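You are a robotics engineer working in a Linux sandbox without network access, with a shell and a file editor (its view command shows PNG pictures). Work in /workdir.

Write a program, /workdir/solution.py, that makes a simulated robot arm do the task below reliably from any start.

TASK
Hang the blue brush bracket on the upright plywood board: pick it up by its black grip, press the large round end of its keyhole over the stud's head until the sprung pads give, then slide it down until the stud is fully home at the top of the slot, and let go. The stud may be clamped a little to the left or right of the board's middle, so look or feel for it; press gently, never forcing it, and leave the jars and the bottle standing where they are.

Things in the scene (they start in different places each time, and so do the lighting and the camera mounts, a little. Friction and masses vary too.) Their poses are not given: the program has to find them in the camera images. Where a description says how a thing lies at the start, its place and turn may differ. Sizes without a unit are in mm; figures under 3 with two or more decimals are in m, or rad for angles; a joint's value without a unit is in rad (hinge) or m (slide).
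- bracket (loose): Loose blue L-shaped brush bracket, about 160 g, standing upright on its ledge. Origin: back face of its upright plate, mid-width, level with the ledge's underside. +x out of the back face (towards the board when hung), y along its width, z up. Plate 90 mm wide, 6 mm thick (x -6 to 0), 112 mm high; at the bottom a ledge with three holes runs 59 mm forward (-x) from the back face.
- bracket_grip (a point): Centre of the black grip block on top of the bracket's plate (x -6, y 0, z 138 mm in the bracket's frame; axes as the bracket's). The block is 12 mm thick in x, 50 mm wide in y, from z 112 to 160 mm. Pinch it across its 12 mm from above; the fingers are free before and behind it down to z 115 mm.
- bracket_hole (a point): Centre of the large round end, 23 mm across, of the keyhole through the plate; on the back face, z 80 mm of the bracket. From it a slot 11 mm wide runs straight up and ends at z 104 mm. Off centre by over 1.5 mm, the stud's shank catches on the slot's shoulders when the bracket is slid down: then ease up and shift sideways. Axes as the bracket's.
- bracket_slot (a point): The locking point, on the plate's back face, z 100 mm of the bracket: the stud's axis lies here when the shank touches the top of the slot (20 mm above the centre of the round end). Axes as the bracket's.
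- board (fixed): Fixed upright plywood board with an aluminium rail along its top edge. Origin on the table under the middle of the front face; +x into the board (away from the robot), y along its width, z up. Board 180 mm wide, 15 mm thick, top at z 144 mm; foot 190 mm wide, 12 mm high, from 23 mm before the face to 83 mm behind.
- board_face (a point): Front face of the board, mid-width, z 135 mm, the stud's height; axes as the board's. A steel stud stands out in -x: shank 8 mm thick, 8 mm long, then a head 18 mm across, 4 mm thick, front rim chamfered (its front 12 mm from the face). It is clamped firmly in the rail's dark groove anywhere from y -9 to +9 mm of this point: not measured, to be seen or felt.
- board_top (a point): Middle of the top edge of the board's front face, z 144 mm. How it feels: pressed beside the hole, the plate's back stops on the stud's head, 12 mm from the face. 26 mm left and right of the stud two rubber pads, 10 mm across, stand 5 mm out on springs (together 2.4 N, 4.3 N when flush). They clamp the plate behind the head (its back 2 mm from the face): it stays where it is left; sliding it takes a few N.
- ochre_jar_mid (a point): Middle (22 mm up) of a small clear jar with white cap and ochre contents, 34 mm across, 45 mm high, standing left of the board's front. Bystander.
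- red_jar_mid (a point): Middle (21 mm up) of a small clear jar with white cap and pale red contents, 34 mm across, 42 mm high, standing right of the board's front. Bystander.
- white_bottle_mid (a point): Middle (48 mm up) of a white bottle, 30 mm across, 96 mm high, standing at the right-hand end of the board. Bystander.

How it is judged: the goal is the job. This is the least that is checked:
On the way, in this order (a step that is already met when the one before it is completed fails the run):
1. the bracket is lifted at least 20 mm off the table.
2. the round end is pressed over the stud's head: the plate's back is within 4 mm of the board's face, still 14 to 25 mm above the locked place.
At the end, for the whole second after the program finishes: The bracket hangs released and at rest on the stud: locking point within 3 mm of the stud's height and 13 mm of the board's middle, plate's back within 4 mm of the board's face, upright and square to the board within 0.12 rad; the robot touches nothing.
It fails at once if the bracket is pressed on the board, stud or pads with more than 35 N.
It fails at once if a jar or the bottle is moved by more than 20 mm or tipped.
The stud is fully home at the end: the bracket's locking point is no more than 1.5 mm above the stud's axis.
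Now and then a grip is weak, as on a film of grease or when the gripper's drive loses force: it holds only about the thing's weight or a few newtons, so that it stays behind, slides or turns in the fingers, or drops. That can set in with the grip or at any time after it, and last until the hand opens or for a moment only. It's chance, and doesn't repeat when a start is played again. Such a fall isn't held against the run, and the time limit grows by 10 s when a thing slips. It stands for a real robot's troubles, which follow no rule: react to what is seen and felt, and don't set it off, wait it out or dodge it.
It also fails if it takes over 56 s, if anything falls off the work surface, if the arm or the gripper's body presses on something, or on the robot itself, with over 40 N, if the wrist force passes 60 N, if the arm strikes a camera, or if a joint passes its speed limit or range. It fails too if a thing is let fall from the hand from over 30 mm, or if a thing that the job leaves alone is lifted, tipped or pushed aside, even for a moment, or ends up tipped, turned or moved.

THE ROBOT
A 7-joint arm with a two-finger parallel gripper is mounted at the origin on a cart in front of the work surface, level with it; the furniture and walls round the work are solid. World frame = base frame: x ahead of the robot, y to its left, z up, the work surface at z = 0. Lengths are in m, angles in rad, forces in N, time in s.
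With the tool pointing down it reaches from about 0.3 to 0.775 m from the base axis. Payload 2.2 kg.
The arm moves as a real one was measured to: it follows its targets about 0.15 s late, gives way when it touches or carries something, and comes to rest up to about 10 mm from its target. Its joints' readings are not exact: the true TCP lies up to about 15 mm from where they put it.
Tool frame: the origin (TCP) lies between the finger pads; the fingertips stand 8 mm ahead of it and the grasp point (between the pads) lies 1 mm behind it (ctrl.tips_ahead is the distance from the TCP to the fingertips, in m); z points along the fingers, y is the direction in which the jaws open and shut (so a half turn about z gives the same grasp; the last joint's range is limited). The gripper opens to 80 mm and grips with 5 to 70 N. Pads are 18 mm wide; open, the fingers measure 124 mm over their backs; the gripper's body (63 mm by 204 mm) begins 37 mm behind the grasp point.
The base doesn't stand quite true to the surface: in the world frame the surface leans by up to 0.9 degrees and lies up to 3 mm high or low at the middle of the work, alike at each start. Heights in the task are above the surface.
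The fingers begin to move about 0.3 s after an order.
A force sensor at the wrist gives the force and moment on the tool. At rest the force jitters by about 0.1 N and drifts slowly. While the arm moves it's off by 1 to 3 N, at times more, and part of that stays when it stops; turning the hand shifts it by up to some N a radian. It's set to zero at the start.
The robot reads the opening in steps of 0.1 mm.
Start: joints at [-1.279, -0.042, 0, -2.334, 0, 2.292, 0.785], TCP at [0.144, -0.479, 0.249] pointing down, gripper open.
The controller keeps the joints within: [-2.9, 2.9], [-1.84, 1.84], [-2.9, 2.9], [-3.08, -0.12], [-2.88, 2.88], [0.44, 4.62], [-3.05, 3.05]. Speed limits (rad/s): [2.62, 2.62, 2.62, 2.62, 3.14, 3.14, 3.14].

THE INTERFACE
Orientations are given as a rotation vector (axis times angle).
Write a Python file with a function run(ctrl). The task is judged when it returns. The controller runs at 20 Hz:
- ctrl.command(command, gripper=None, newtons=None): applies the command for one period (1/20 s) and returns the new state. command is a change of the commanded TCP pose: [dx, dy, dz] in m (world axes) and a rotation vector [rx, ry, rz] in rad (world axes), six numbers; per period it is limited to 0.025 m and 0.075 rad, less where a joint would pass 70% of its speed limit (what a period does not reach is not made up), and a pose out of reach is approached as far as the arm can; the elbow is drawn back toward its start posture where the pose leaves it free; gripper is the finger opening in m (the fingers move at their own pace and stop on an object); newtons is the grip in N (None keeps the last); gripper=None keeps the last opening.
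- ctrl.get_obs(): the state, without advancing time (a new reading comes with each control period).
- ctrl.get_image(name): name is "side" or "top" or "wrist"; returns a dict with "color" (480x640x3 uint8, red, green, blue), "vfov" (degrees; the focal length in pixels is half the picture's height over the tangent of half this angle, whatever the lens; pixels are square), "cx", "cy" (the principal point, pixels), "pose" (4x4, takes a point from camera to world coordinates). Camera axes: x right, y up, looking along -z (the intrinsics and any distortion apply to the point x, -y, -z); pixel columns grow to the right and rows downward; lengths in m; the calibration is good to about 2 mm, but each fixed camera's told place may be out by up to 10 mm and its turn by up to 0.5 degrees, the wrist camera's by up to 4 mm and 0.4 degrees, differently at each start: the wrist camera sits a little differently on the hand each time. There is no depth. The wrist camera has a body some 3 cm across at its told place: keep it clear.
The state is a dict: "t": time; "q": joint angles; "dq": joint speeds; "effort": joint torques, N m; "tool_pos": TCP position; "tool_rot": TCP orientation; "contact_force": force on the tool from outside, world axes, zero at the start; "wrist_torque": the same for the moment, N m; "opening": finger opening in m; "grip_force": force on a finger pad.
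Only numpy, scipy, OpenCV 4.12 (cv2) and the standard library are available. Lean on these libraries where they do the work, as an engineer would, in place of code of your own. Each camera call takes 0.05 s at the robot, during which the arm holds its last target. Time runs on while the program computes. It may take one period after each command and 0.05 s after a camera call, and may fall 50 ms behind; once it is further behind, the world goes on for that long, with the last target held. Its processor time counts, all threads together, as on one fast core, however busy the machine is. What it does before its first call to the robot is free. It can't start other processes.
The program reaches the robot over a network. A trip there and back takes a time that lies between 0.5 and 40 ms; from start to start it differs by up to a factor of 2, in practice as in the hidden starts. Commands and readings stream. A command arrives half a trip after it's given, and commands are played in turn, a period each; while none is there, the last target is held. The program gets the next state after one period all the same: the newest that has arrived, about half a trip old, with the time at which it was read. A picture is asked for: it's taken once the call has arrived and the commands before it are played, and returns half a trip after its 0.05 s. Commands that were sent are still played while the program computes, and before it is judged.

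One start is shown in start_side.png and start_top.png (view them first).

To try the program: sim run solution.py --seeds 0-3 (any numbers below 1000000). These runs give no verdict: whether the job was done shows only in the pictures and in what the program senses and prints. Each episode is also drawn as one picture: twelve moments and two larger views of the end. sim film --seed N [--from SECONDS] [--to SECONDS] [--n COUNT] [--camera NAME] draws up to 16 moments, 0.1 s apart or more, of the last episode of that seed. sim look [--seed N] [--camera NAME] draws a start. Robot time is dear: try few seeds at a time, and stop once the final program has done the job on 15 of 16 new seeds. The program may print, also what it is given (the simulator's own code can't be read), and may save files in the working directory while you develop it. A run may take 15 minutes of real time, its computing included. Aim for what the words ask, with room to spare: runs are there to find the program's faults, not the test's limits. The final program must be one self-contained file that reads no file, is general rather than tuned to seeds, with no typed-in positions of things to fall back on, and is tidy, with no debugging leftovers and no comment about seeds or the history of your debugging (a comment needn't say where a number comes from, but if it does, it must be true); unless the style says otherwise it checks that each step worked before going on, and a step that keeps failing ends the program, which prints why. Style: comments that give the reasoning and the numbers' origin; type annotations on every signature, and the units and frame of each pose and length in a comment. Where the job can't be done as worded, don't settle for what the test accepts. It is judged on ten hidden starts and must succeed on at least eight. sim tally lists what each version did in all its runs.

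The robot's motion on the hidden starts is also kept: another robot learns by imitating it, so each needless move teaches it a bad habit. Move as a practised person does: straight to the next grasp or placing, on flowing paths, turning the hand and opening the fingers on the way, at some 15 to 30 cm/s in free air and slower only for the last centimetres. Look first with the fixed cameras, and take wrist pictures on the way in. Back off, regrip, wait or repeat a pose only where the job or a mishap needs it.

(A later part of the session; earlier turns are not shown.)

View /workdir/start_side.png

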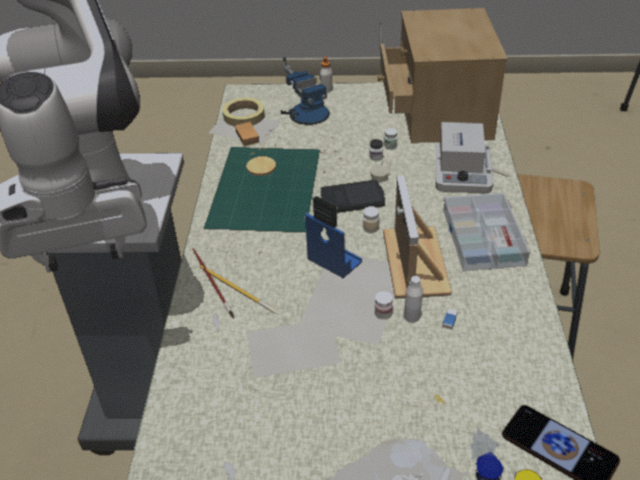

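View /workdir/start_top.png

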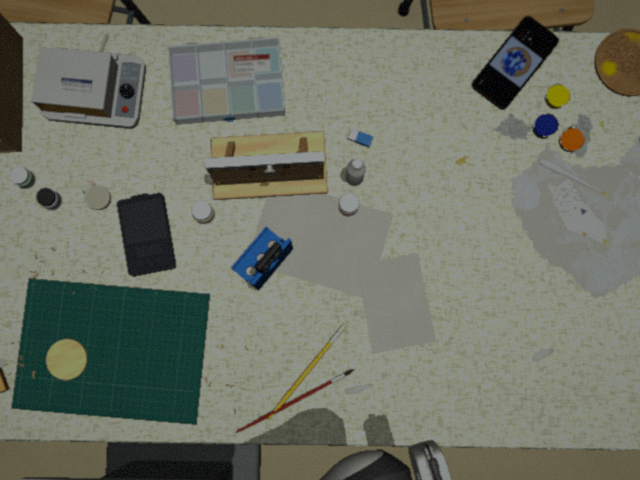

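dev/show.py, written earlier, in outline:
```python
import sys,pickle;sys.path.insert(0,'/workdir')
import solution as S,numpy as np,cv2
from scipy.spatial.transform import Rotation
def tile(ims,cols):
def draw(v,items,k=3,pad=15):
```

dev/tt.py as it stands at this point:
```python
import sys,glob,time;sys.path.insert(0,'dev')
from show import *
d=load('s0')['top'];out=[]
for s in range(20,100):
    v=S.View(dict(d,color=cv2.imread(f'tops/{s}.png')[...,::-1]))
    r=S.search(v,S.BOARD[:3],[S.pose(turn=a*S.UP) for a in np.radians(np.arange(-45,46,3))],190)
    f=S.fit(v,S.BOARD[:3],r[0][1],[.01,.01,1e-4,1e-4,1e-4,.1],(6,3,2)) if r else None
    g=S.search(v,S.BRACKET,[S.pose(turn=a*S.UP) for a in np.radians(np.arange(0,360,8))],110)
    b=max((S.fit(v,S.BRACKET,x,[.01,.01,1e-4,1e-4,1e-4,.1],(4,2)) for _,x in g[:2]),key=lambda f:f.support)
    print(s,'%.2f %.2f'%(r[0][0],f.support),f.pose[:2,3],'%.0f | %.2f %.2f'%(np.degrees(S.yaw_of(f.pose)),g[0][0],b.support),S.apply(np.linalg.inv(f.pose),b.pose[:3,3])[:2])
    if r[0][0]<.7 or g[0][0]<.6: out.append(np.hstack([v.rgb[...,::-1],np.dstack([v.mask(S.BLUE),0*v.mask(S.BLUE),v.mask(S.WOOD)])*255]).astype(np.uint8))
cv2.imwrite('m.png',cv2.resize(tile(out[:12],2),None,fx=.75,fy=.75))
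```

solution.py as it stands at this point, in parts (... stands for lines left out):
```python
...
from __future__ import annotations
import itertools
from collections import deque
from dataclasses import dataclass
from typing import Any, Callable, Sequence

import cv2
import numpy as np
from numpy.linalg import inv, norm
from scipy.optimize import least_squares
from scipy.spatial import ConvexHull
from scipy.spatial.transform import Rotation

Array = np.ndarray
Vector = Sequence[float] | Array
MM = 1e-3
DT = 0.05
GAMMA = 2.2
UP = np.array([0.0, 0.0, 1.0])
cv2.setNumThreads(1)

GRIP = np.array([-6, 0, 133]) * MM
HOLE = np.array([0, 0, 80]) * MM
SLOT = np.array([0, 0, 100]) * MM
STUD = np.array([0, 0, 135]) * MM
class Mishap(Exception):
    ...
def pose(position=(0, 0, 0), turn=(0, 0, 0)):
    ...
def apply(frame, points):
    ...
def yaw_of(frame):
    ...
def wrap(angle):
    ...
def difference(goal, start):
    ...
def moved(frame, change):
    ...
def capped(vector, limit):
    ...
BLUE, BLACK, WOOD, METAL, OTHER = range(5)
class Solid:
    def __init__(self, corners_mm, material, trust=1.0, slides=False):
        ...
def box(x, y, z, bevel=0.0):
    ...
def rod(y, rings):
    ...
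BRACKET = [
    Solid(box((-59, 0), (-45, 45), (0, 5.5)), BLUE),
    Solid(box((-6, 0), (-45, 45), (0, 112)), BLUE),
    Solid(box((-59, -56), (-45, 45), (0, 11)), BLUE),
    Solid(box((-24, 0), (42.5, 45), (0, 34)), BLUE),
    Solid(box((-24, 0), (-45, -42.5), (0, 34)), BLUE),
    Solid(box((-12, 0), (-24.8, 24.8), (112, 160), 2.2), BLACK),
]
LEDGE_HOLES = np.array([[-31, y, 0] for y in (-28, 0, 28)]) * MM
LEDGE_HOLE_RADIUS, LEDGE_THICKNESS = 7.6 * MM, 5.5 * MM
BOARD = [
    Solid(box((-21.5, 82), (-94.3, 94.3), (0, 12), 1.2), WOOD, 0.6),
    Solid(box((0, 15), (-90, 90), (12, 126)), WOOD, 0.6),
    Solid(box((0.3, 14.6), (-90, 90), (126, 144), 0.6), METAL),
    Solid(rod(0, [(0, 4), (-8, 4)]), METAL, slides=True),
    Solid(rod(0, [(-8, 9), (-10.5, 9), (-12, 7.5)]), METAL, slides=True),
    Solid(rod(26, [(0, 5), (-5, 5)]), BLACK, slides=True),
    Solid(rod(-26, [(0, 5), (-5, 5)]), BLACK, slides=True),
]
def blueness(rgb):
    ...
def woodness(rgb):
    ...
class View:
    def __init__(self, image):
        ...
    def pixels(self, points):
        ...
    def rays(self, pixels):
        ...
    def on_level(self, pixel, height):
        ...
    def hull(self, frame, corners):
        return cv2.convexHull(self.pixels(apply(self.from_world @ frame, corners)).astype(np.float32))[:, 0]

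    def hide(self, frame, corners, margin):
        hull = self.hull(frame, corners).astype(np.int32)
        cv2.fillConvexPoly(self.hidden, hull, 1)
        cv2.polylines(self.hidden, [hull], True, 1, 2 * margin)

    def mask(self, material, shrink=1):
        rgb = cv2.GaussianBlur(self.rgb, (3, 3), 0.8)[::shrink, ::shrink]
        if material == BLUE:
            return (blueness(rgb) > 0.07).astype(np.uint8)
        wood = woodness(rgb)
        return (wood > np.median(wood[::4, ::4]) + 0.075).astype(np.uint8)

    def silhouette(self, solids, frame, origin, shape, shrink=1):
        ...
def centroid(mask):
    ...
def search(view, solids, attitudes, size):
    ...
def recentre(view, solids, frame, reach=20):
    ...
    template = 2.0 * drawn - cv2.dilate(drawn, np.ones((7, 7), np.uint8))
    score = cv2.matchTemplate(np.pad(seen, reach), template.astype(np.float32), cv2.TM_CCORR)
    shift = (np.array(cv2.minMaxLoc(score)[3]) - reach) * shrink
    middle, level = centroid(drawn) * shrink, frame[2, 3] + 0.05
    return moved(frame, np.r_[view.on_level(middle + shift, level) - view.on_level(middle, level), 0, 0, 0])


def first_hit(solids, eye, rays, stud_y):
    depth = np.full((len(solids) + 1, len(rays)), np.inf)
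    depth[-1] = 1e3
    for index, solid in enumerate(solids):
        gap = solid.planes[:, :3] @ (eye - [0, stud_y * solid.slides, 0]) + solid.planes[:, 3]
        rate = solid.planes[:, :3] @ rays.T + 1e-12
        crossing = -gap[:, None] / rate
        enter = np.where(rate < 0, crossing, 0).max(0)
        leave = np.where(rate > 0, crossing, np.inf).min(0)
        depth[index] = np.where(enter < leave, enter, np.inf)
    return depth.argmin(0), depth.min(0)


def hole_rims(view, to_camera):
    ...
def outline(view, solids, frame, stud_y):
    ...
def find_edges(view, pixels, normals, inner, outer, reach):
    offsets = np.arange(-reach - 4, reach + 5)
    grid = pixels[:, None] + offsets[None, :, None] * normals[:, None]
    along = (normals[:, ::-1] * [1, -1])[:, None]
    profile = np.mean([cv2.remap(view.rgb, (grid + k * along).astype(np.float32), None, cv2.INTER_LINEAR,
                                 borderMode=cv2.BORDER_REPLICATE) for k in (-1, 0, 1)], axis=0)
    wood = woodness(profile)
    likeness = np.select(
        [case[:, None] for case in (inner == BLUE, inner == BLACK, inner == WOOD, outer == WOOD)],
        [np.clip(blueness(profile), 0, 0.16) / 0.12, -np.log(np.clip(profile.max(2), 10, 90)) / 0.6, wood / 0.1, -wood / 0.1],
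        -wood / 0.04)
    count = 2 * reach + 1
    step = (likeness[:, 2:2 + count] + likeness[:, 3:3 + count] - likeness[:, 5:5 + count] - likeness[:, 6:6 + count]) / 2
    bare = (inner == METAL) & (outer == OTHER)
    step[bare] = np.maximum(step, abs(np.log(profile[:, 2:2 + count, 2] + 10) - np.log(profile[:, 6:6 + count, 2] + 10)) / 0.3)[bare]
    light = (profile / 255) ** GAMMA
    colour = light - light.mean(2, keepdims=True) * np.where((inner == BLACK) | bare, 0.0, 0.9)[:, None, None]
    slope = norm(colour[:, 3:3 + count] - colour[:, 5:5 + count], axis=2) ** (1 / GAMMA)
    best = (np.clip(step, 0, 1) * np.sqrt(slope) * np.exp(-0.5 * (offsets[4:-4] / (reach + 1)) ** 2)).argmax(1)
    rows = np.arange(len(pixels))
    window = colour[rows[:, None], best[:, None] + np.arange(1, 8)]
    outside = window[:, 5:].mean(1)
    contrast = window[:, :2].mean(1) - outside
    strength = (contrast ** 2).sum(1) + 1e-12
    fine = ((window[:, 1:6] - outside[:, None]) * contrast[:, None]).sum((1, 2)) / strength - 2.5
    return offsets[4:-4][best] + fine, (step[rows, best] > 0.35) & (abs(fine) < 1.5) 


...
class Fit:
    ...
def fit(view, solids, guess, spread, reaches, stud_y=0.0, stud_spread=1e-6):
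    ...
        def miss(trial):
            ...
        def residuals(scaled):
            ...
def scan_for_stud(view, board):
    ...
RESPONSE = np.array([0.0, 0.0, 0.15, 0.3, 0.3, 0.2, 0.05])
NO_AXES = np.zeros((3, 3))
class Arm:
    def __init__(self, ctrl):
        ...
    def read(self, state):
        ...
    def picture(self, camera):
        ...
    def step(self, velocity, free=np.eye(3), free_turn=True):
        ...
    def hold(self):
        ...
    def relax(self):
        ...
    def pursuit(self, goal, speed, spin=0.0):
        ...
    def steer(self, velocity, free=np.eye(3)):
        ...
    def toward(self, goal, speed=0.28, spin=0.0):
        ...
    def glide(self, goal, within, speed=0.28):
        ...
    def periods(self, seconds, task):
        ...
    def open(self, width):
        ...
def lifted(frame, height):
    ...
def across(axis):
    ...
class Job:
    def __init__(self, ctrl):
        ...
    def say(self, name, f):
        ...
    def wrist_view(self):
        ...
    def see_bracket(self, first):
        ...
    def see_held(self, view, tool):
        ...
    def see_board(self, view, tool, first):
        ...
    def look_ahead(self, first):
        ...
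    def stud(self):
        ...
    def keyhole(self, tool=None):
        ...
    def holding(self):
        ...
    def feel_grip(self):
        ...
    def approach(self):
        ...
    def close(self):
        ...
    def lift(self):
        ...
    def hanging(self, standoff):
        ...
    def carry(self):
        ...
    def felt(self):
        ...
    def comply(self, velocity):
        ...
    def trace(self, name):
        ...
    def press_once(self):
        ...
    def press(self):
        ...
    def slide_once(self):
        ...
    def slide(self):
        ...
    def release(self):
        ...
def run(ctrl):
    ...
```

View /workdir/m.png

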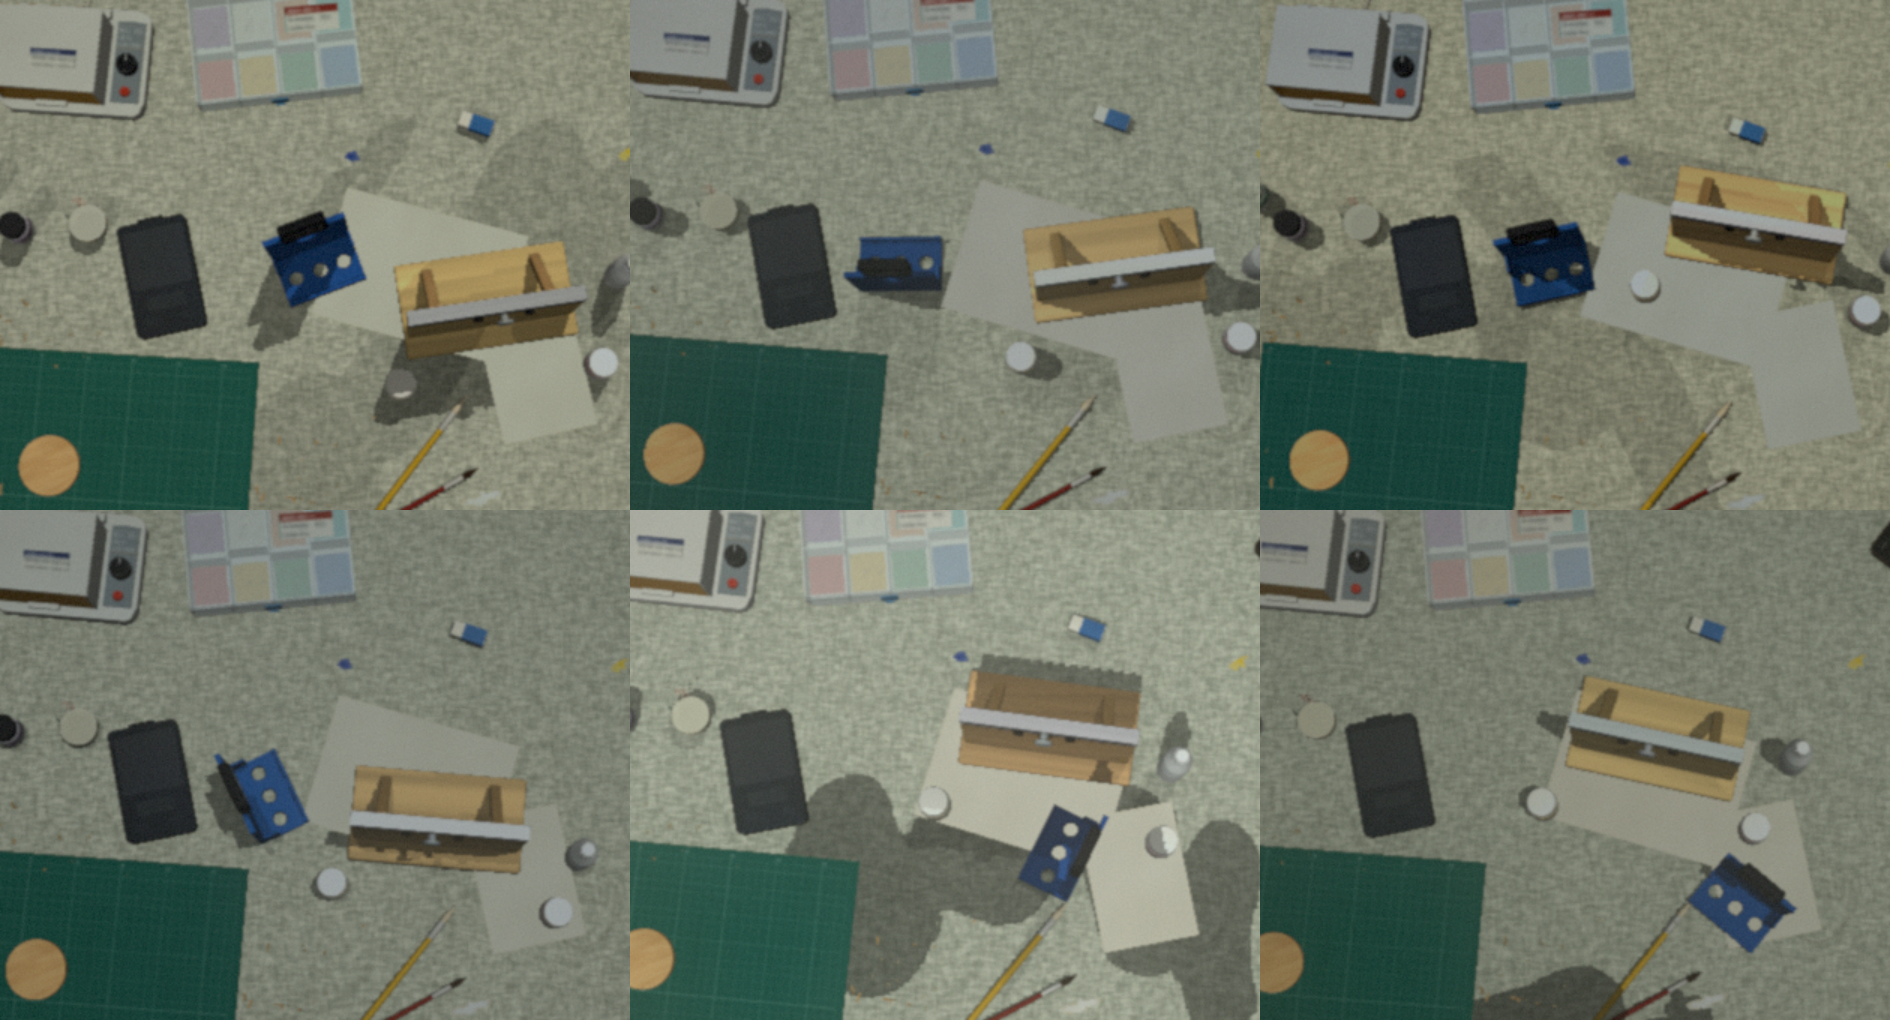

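```bash
cd /workdir; python3 - <<'E'
s=open('solution.py').read()
def rep(a,b):
    global s
    assert a in s,a
    s=s.replace(a,b)
a=s.index("    def mask(self");b=s.index("def first_hit")
s=s[:a]+'''    def likeness(self, material):
        rgb = cv2.resize(self.rgb, None, fx=1 / COARSE, fy=1 / COARSE, interpolation=cv2.INTER_AREA)
        tint = blueness(rgb) if material == BLUE else woodness(rgb)
        return np.clip((tint - np.median(tint[::3, ::3])) / 0.1, 0, 1)


def match(view, seen, solids, frame, reach):
    """Shift frame level so that its silhouette best covers the colour."""
    material = solids[0].material
    hulls = [(view.hull(frame, solid.corners) + 0.5) / COARSE - 0.5 for solid in solids]
    low, high = np.floor(np.vstack(hulls).min(0)) - 4, np.ceil(np.vstack(hulls).max(0)) + 4
    low, high = np.maximum(low, 0), np.minimum(high, np.array(seen.shape[::-1]) - 1)
    if (high - low < 12).any():
        return 0.0, frame
    size = (high - low + 1).astype(int)
    drawn = np.zeros(size[::-1], np.uint8)
    for solid, hull in zip(solids, hulls):
        cv2.fillConvexPoly(drawn, ((hull - low) * 16).astype(np.int32), 255 * (solid.material == material), cv2.LINE_AA, 4)
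    margin = reach // COARSE
    window = cv2.getRectSubPix(seen, tuple(size + 2 * margin), tuple((low + high) / 2))
    _, score, _, corner = cv2.minMaxLoc(cv2.matchTemplate(window, drawn.astype(np.float32), cv2.TM_CCOEFF_NORMED))
    middle, level = (low + high) / 2 * COARSE, apply(frame, solids[0].corners)[:, 2].mean() + 0.03
    shift = view.on_level(middle + (np.array(corner) - margin) * COARSE, level) - view.on_level(middle, level)
    return score, moved(frame, np.r_[shift, 0, 0, 0])


def recentre(view, solids, frame, reach):
    return match(view, view.likeness(solids[0].material), solids, frame, reach)[1]


def search(view, solids, attitudes, size, places=3):
    seen = view.likeness(solids[0].material)
    width = size * view.focal / view.pose[2, 3] / COARSE
    blobs = cv2.GaussianBlur(seen, (0, 0), width / 4) - cv2.GaussianBlur(seen, (0, 0), width / 2)
    rows, columns = np.nonzero(blobs == maximum_filter(blobs, int(width)))
    middle = np.vstack([solid.corners for solid in solids[:2]]).mean(0)
    found = []
    for k in np.argsort(-blobs[rows, columns])[:places]:
        place = view.on_level(np.array([columns[k], rows[k]]) * COARSE, 0.03)
        for attitude in attitudes:
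            frame = moved(attitude, np.r_[(place - apply(attitude, middle))[:2], 0, 0, 0, 0])
            found.append(match(view, seen, solids, frame, int(0.35 * width * COARSE)))
    return sorted(found, key=lambda item: -item[0])


'''+s[b:]
rep("from scipy.optimize","from scipy.ndimage import maximum_filter\nfrom scipy.optimize")
rep("GAMMA = 2.2","GAMMA = 2.2\nCOARSE = 2")
rep("np.clip(blueness(profile), 0, 0.16) / 0.12","np.clip(blueness(profile), -0.03, 0.14) / 0.11")
open('solution.py','w').write(s)
E
cat > dev/tt.py <<'E'
import sys,glob,time;sys.path.insert(0,'dev')
from show import *
d=load('s0')['top'];out=[];rows=[]
for s in range(20,220):
    v=S.View(dict(d,color=cv2.imread(f'tops/{s}.png')[...,::-1]));t=time.time()
    r=S.search(v,S.BOARD[:3],[S.pose(turn=a*S.UP) for a in np.radians(np.arange(-40,41,5))],.16,5)
    f=S.fit(v,S.BOARD[:3],r[0][1],[.01,.01,1e-4,1e-4,1e-4,.1],(6,3,2));t1=time.time()
    g=S.search(v,S.BRACKET,[S.pose(turn=a*S.UP) for a in np.radians(np.arange(0,360,10))],.08,3)
    fs=[S.fit(v,S.BRACKET,x,[.01,.01,1e-4,1e-4,1e-4,.1],(4,2)) for _,x in g[:3]];b=max(fs,key=lambda f:f.support)
    other=lambda r:max(sc for sc,x in r if np.linalg.norm(x[:3,3]-r[0][1][:3,3])>.1)
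    flip=max(sc for sc,x in g if abs(S.wrap(S.yaw_of(x)-S.yaw_of(b.pose)))>.6)
    rows.append([s,r[0][0],other(r),f.support,np.degrees(S.yaw_of(f.pose)),g[0][0],flip,b.support,*S.apply(np.linalg.inv(f.pose),b.pose[:3,3])[:2],np.degrees(S.wrap(S.yaw_of(b.pose)-S.yaw_of(f.pose))),t1-t,time.time()-t1])
    q=rows[-1]
    if q[1]-q[2]<.15 or q[5]-q[6]<.015 or q[7]<.68 or q[3]<.3:
        print(np.array(q));out.append(draw(v,[(S.BOARD[:3],f.pose,0,v.hidden),(S.BRACKET,b.pose,0,v.hidden)],2))
rows=np.array(rows);np.save('data/rows.npy',rows);print(rows.min(0));print(rows.max(0));print(np.median(rows,0));print(rows[rows[:,8]>-.085][:,[0,8,9,10]])
cv2.imwrite('m.png',tile(out[:20],5))
E
python3 dev/tt.py
```

View /workdir/m.png

```text
[ 20.     0.72   0.7    0.81   0.91   0.79   0.79   0.87  -0.54  -0.49 171.24   0.09   0.1 ]
[  21.      0.89    0.68    0.45  -16.19    0.81    0.8     0.9    -0.2    -0.05 -116.99    0.09    0.09]
[ 22.     0.82   0.71   0.5    4.21   0.82   0.75   0.88  -0.14  -0.03 -11.17   0.09   0.11]
[ 23.     0.69   0.69   0.67  -1.82   0.77   0.77   0.84  -0.48   0.26 107.55   0.08   0.1 ]
[  24.      0.68    0.63    0.63    1.86    0.78    0.77    0.8    -0.49    0.32 -108.54    0.08    0.09]
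[25.    0.71  0.67  0.55 -1.18  0.87  0.72  0.84 -0.47  0.31 36.37  0.08  0.1 ]
[  27.      0.9     0.68    0.5   -10.01    0.79    0.79    0.89   -0.12    0.02 -123.67    0.08    0.1 ]
[ 28.     0.79   0.72   0.65   2.21   0.79   0.79   0.86   0.36   0.65 142.75   0.08   0.12]
[31.    0.9   0.7   0.49 -5.23  0.78  0.76  0.54 -0.19  0.08 75.48  0.08  0.09]
[32.    0.68  0.66  0.59  1.29  0.86  0.69  0.92 -0.45  0.4  80.54  0.09  0.11]
[  33.      0.9     0.77    0.52  -11.04    0.79    0.79    0.75   -0.13   -0.04 -156.16    0.08    0.1 ]
[  34.      0.84    0.79    0.73    2.3     0.78    0.78    0.72   -0.48   -0.39 -159.91    0.08    0.09]
[ 35.     0.89   0.81   0.61   7.61   0.84   0.75   0.97  -0.11  -0.07 -96.05   0.07   0.09]
[ 37.     0.88   0.75   0.62   0.03   0.82   0.72   0.95  -0.11  -0.04 -86.66   0.08   0.09]
[  39.      0.91    0.76    0.58    3.85    0.82    0.82    0.77   -0.18    0.04 -116.17    0.07    0.09]
[43.    0.91  0.77  0.63  5.71  0.78  0.71  0.24 -0.06  0.31 97.93  0.08  0.09]
[ 46.     0.9    0.76   0.56  -0.19   0.83   0.76   0.96  -0.19   0.15 125.87   0.07   0.09]
[  48.      0.88    0.73    0.49    6.85    0.8     0.8     0.88   -0.2    -0.02 -123.47    0.07    0.09]
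[  50.      0.91    0.69    0.53   -5.88    0.82    0.82    0.91   -0.12    0.02 -155.82    0.08    0.09]
[ 51.     0.87   0.8    0.66 -12.6    0.81   0.74   0.89  -0.13  -0.03   8.56   0.07   0.09]
[52.    0.69  0.65  0.6   0.63  0.86  0.75  0.98 -0.44  0.36 15.16  0.08  0.09]
[  54.      0.87    0.72    0.47   -2.55    0.8     0.79    0.89   -0.18    0.01 -148.96    0.07    0.09]
[ 55.     0.91   0.72   0.38  -1.12   0.8    0.75   0.52  -0.16   0.09 103.5    0.07   0.09]
[  57.      0.9     0.78    0.54   -8.21    0.81    0.81    0.7    -0.12    0.   -107.67    0.07    0.09]
[59.    0.87  0.7   0.52 -6.48  0.8   0.74  0.51 -0.1   0.02  5.01  0.08  0.09]
[ 60.     0.92   0.7    0.92   7.58   0.76   0.76   0.84   0.03   0.24 173.06   0.08   0.09]
[  62.      0.9     0.69    0.65   -1.      0.79    0.79    0.8    -0.15    0.03 -107.58    0.08    0.09]
[ 63.     0.9    0.7    0.6   -4.44   0.77   0.77   0.84  -0.16  -0.07 155.94   0.08   0.09]
[  64.      0.86    0.76    0.68   -8.96    0.77    0.77    0.86   -0.25    0.02 -163.59    0.07    0.09]
[ 65.     0.92   0.7    0.68 -10.37   0.8    0.8    0.98  -0.17   0.01 135.51   0.07   0.09]
[66.    0.86  0.71  0.52 -0.6   0.76  0.74  0.56 -0.13  0.02 94.36  0.07  0.09]
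[  69.      0.89    0.7     0.6     2.65    0.81    0.81    0.82   -0.2    -0.02 -141.8     0.07    0.09]
[70.    0.99  0.9   1.   -0.93  0.86  0.73  0.92  0.3  -0.41 -5.26  0.07  0.09]
[ 71.     0.68   0.67   0.21 -35.52   0.88   0.75   0.84  -0.71   0.35 115.65   0.07   0.08]
[  73.      0.89    0.69    0.37    7.73    0.81    0.81    0.93   -0.17    0.04 -145.06    0.07    0.08]
[  74.      0.9     0.68    0.48    0.41    0.84    0.84    0.75   -0.14    0.01 -121.48    0.07    0.09]
[75.    0.88  0.68  0.28  0.37  0.84  0.71  0.91 -0.16  0.04 65.99  0.08  0.09]
[  76.      0.9     0.7     0.77    1.34    0.79    0.79    0.91   -0.14   -0.07 -128.34    0.07    0.09]
[ 78.     0.77   0.75   1.    -0.92   0.8    0.8    0.85   0.3   -0.33 153.85   0.07   0.08]
[  80.      0.87    0.7     0.4    -1.6     0.81    0.81    0.76   -0.21    0.03 -122.02    0.07    0.09]
[  81.      0.69    0.64    0.62    1.67    0.79    0.79    0.75   -0.47    0.35 -118.13    0.07    0.09]
[ 82.     0.69   0.67   0.5    1.49   0.86   0.73   0.89  -0.4    0.27 -44.32   0.07   0.09]
[ 83.     0.7    0.66   0.76   0.85   0.78   0.76   0.86  -0.48   0.31 -94.55   0.07   0.09]
[ 87.     0.69   0.65   0.62   2.27   0.78   0.78   0.9   -0.47   0.39 -91.09   0.07   0.09]
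[ 92.     0.89   0.73   0.48  -6.91   0.79   0.79   0.8   -0.13   0.03 126.97   0.08   0.09]
[ 95.     0.84   0.7    1.    -0.72   0.83   0.79   0.92   0.26  -0.39 -59.61   0.07   0.09]
[  98.      0.74    0.69    0.51    3.29    0.81    0.81    0.75   -0.53    0.38 -153.44    0.07    0.09]
[99.    0.8   0.74  0.41  7.06  0.87  0.79  0.91 -0.21  0.   33.29  0.07  0.08]
[101.     0.88   0.68   0.48  -3.18   0.78   0.78   0.82  -0.22   0.07 159.29   0.07   0.09]
[ 102.      0.89    0.72    0.68   -7.63    0.81    0.81    0.74   -0.12    0.02 -111.87    0.07    0.09]
[105.     0.74   0.71   0.42 -35.28   0.85   0.74   0.86  -0.65   0.22  26.58   0.07   0.09]
[106.     0.9    0.68   0.55  -0.71   0.81   0.81   0.77  -0.16  -0.   147.31   0.07   0.09]
[107.     0.89   0.7    0.51   3.12   0.8    0.8    0.92  -0.17  -0.05 133.81   0.07   0.08]
[109.     0.91   0.78   0.51  -9.44   0.78   0.75   0.93  -0.15  -0.03 109.16   0.07   0.09]
[110.     0.91   0.83   0.46  -5.74   0.85   0.72   0.85  -0.17   0.02  18.42   0.07   0.09]
[113.     0.7    0.68   0.83  -1.37   0.84   0.73   0.88   0.35   0.12  93.15   0.07   0.09]
[ 116.      0.79    0.71    0.73   -0.64    0.86    0.75    0.95   -0.45   -0.65 -107.34    0.07    0.1 ]
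[117.     0.92   0.68   0.67  -9.18   0.78   0.78   0.71  -0.11   0.05  96.42   0.08   0.1 ]
[122.     0.71   0.69   0.84   1.     0.85   0.74   0.96  -0.45  -0.44  79.8    0.07   0.09]
[124.     0.89   0.75   0.51   3.18   0.86   0.74   0.75  -0.11   0.04  17.41   0.07   0.1 ]
[125.     0.86   0.75   0.57 -13.43   0.88   0.77   0.89  -0.19   0.03  65.47   0.08   0.09]
[126.     0.93   0.86   0.85   9.13   0.78   0.78   0.89  -0.18  -0.03 152.18   0.07   0.1 ]
[ 129.      0.94    0.78    0.5     4.12    0.79    0.79    0.95    0.02    0.16 -116.73    0.08    0.08]
[130.     0.86   0.84   0.82   1.39   0.85   0.73   0.95  -0.42  -0.35 -13.02   0.07   0.09]
[131.     0.91   0.7    0.5  -14.44   0.78   0.74   0.49  -0.09  -0.09 -43.43   0.07   0.09]
[132.     0.91   0.8    0.68   3.73   0.85   0.72   0.83  -0.1    0.01   5.18   0.07   0.09]
[133.     0.89   0.73   0.58  -1.11   0.81   0.78   0.48  -0.18  -0.12 -27.49   0.07   0.09]
[135.     0.89   0.68   0.47   7.23   0.79   0.78   0.94  -0.14  -0.01 159.82   0.08   0.09]
[137.     0.87   0.74   0.73   0.13   0.77   0.75   0.54  -0.18  -0.11 -81.89   0.08   0.09]
[140.     0.92   0.86   0.82 -12.18   0.76   0.76   0.98  -0.11  -0.09 -78.92   0.08   0.09]
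[ 141.      0.9     0.68    0.41  -12.95    0.83    0.83    0.85   -0.13   -0.01 -127.6     0.07    0.09]
[143.     0.88   0.71   0.56   0.5    0.83   0.79   0.66  -0.16   0.05 139.27   0.08   0.1 ]
[145.     0.91   0.79   0.52 -13.4    0.82   0.76   0.54  -0.08   0.01 -31.72   0.07   0.1 ]
[ 146.      0.72    0.67    0.55    4.15    0.8     0.8     0.78   -0.48    0.31 -137.95    0.07    0.09]
[149.     0.9    0.78   0.56   0.36   0.83   0.73   0.9   -0.15   0.05  99.9    0.08   0.09]
[ 150.      0.68    0.65    0.55    1.18    0.79    0.79    0.86   -0.56    0.33 -111.94    0.08    0.09]
[ 152.      0.92    0.8     0.74   -4.63    0.8     0.8     0.95   -0.12   -0.   -114.97    0.07    0.09]
[155.     0.9    0.79   0.84  -2.4    0.86   0.71   0.99  -0.15  -0.01  11.01   0.07   0.09]
[159.     0.89   0.72   0.5   -8.22   0.81   0.8    0.71  -0.1   -0.07 -73.02   0.07   0.09]
[ 165.      0.71    0.67    0.64   -1.18    0.79    0.76    0.95   -0.47    0.35 -167.79    0.07    0.09]
[ 166.      0.91    0.69    0.73  -12.04    0.78    0.78    0.89   -0.15    0.03 -163.07    0.08    0.09]
[167.     0.91   0.69   0.48 -14.5    0.77   0.74   0.52  -0.16   0.08 109.09   0.07   0.09]
[168.     0.91   0.81   0.57   1.95   0.86   0.74   0.9   -0.17  -0.04 -31.31   0.07   0.09]
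[ 169.      0.8     0.72    0.44    2.12    0.79    0.74    0.77   -0.5    -0.39 -144.9     0.07    0.09]
[ 171.      0.93    0.76    0.72  -10.26    0.8     0.76    0.67   -0.19   -0.01 -134.86    0.07    0.09]
[ 172.      0.92    0.82    0.57   -9.57    0.82    0.82    0.89   -0.22   -0.05 -111.64    0.07    0.09]
[ 173.      0.89    0.67    0.48   -4.69    0.78    0.78    0.69   -0.15   -0.02 -171.06    0.07    0.09]
[176.     0.89   0.74   0.48   6.11   0.84   0.76   0.79  -0.1    0.06  24.32   0.08   0.09]
[ 177.      0.69    0.65    0.36    7.89    0.82    0.75    0.84   -0.44    0.44 -162.55    0.07    0.09]
[178.     0.68   0.64   0.38   6.93   0.85   0.74   0.96  -0.36   0.32 -13.18   0.07   0.09]
[ 179.      0.9     0.69    0.29  -12.81    0.83    0.83    0.85   -0.15    0.03 -115.84    0.07    0.09]
[182.     0.89   0.71   0.43  -8.95   0.79   0.79   0.9   -0.18   0.03 151.24   0.08   0.09]
[183.     0.92   0.69   0.92 -16.38   0.81   0.8    0.77  -0.14   0.06 -84.59   0.08   0.09]
[ 185.      0.7     0.69    0.37    7.29    0.75    0.75    0.73   -0.49    0.42 -122.74    0.07    0.09]
[188.     0.74   0.69   1.     0.59   0.87   0.75   0.9    0.35  -0.42  21.89   0.07   0.09]
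[189.     0.91   0.68   0.47  -0.66   0.81   0.81   0.91  -0.1    0.23 132.09   0.08   0.1 ]
[190.     0.87   0.72   0.51  -1.79   0.82   0.81   0.72  -0.11   0.17 -25.71   0.07   0.09]
[191.     0.68   0.67   0.37   5.69   0.79   0.79   0.82  -0.46   0.42 155.67   0.08   0.09]
[ 193.      0.91    0.79    0.76  -15.38    0.8     0.79    0.83   -0.19    0.01 -171.3     0.07    0.08]
[194.     0.88   0.79   0.52  -2.79   0.85   0.72   0.75  -0.1   -0.08 -60.     0.07   0.09]
[195.     0.69   0.69   0.74   0.14   0.86   0.73   0.96  -0.4    0.38 110.48   0.07   0.09]
[197.     0.86   0.71   0.38  -3.44   0.87   0.74   0.74  -0.19   0.03  74.27   0.08   0.09]
[200.     0.82   0.69   0.53 -13.91   0.84   0.73   0.94  -0.13  -0.    70.33   0.08   0.09]
[ 202.      0.68    0.68    0.62    1.87    0.82    0.82    0.94   -0.49    0.36 -155.22    0.07    0.09]
[207.     0.88   0.68   0.51   7.99   0.73   0.72   0.51  -0.14   0.04  81.64   0.08   0.09]
[208.     0.87   0.68   0.46  -3.6    0.79   0.72   0.51  -0.11  -0.02   1.48   0.08   0.09]
[209.     0.92   0.77   0.33 -16.18   0.87   0.76   0.9   -0.14   0.05 135.11   0.08   0.09]
[214.     0.88   0.71   0.47   7.45   0.8    0.79   0.74  -0.12  -0.01 161.74   0.08   0.1 ]
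[215.     0.71   0.7    0.71  -0.85   0.87   0.78   0.92  -0.48   0.32  27.56   0.08   0.11]
[216.     0.88   0.68   0.57  -2.63   0.8    0.74   0.55  -0.1    0.01  75.51   0.09   0.1 ]
[217.     0.9    0.7    0.42   0.52   0.8    0.8    0.75  -0.21  -0.11  69.59   0.09   0.1 ]
[218.     0.89   0.7    0.55   0.1    0.77   0.75   0.51  -0.16   0.07  87.62   0.09   0.11]
[219.     0.82   0.71   0.78   0.55   0.76   0.76   0.81  -0.52  -0.46 -96.3    0.08   0.1 ]
[  20.      0.68    0.63    0.21  -35.52    0.73    0.68    0.24   -0.71   -0.65 -172.02    0.07    0.08]
[219.     0.99   0.9    1.     9.13   0.89   0.84   0.99   0.36   0.65 173.71   0.09   0.12]
[119.5    0.9    0.7    0.56  -1.18   0.83   0.75   0.87  -0.14   0.02  10.06   0.07   0.09]
[[  28.      0.36    0.65  142.75]
 [  42.     -0.08   -0.01  -21.62]
 [  43.     -0.06    0.31   97.93]
 [  44.      0.12    0.18   13.09]
 [  58.      0.29   -0.55  -40.04]
 [  60.      0.03    0.24  173.06]
 [  67.     -0.03    0.22   23.91]
 [  70.      0.3    -0.41   -5.26]
 [  78.      0.3    -0.33  153.85]
 [  85.      0.02    0.21  120.98]
 [  95.      0.26   -0.39  -59.61]
 [ 113.      0.35    0.12   93.15]
 [ 127.      0.01    0.24  109.67]
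 [ 129.      0.02    0.16 -116.73]
 [ 142.     -0.03    0.23   82.55]
 [ 145.     -0.08    0.01  -31.72]
 [ 157.      0.3    -0.35  128.79]
 [ 170.     -0.08   -0.04  -33.56]
 [ 188.      0.35   -0.42   21.89]
 [ 199.      0.31   -0.43 -172.02]
 [ 204.     -0.07    0.02   18.09]]
```

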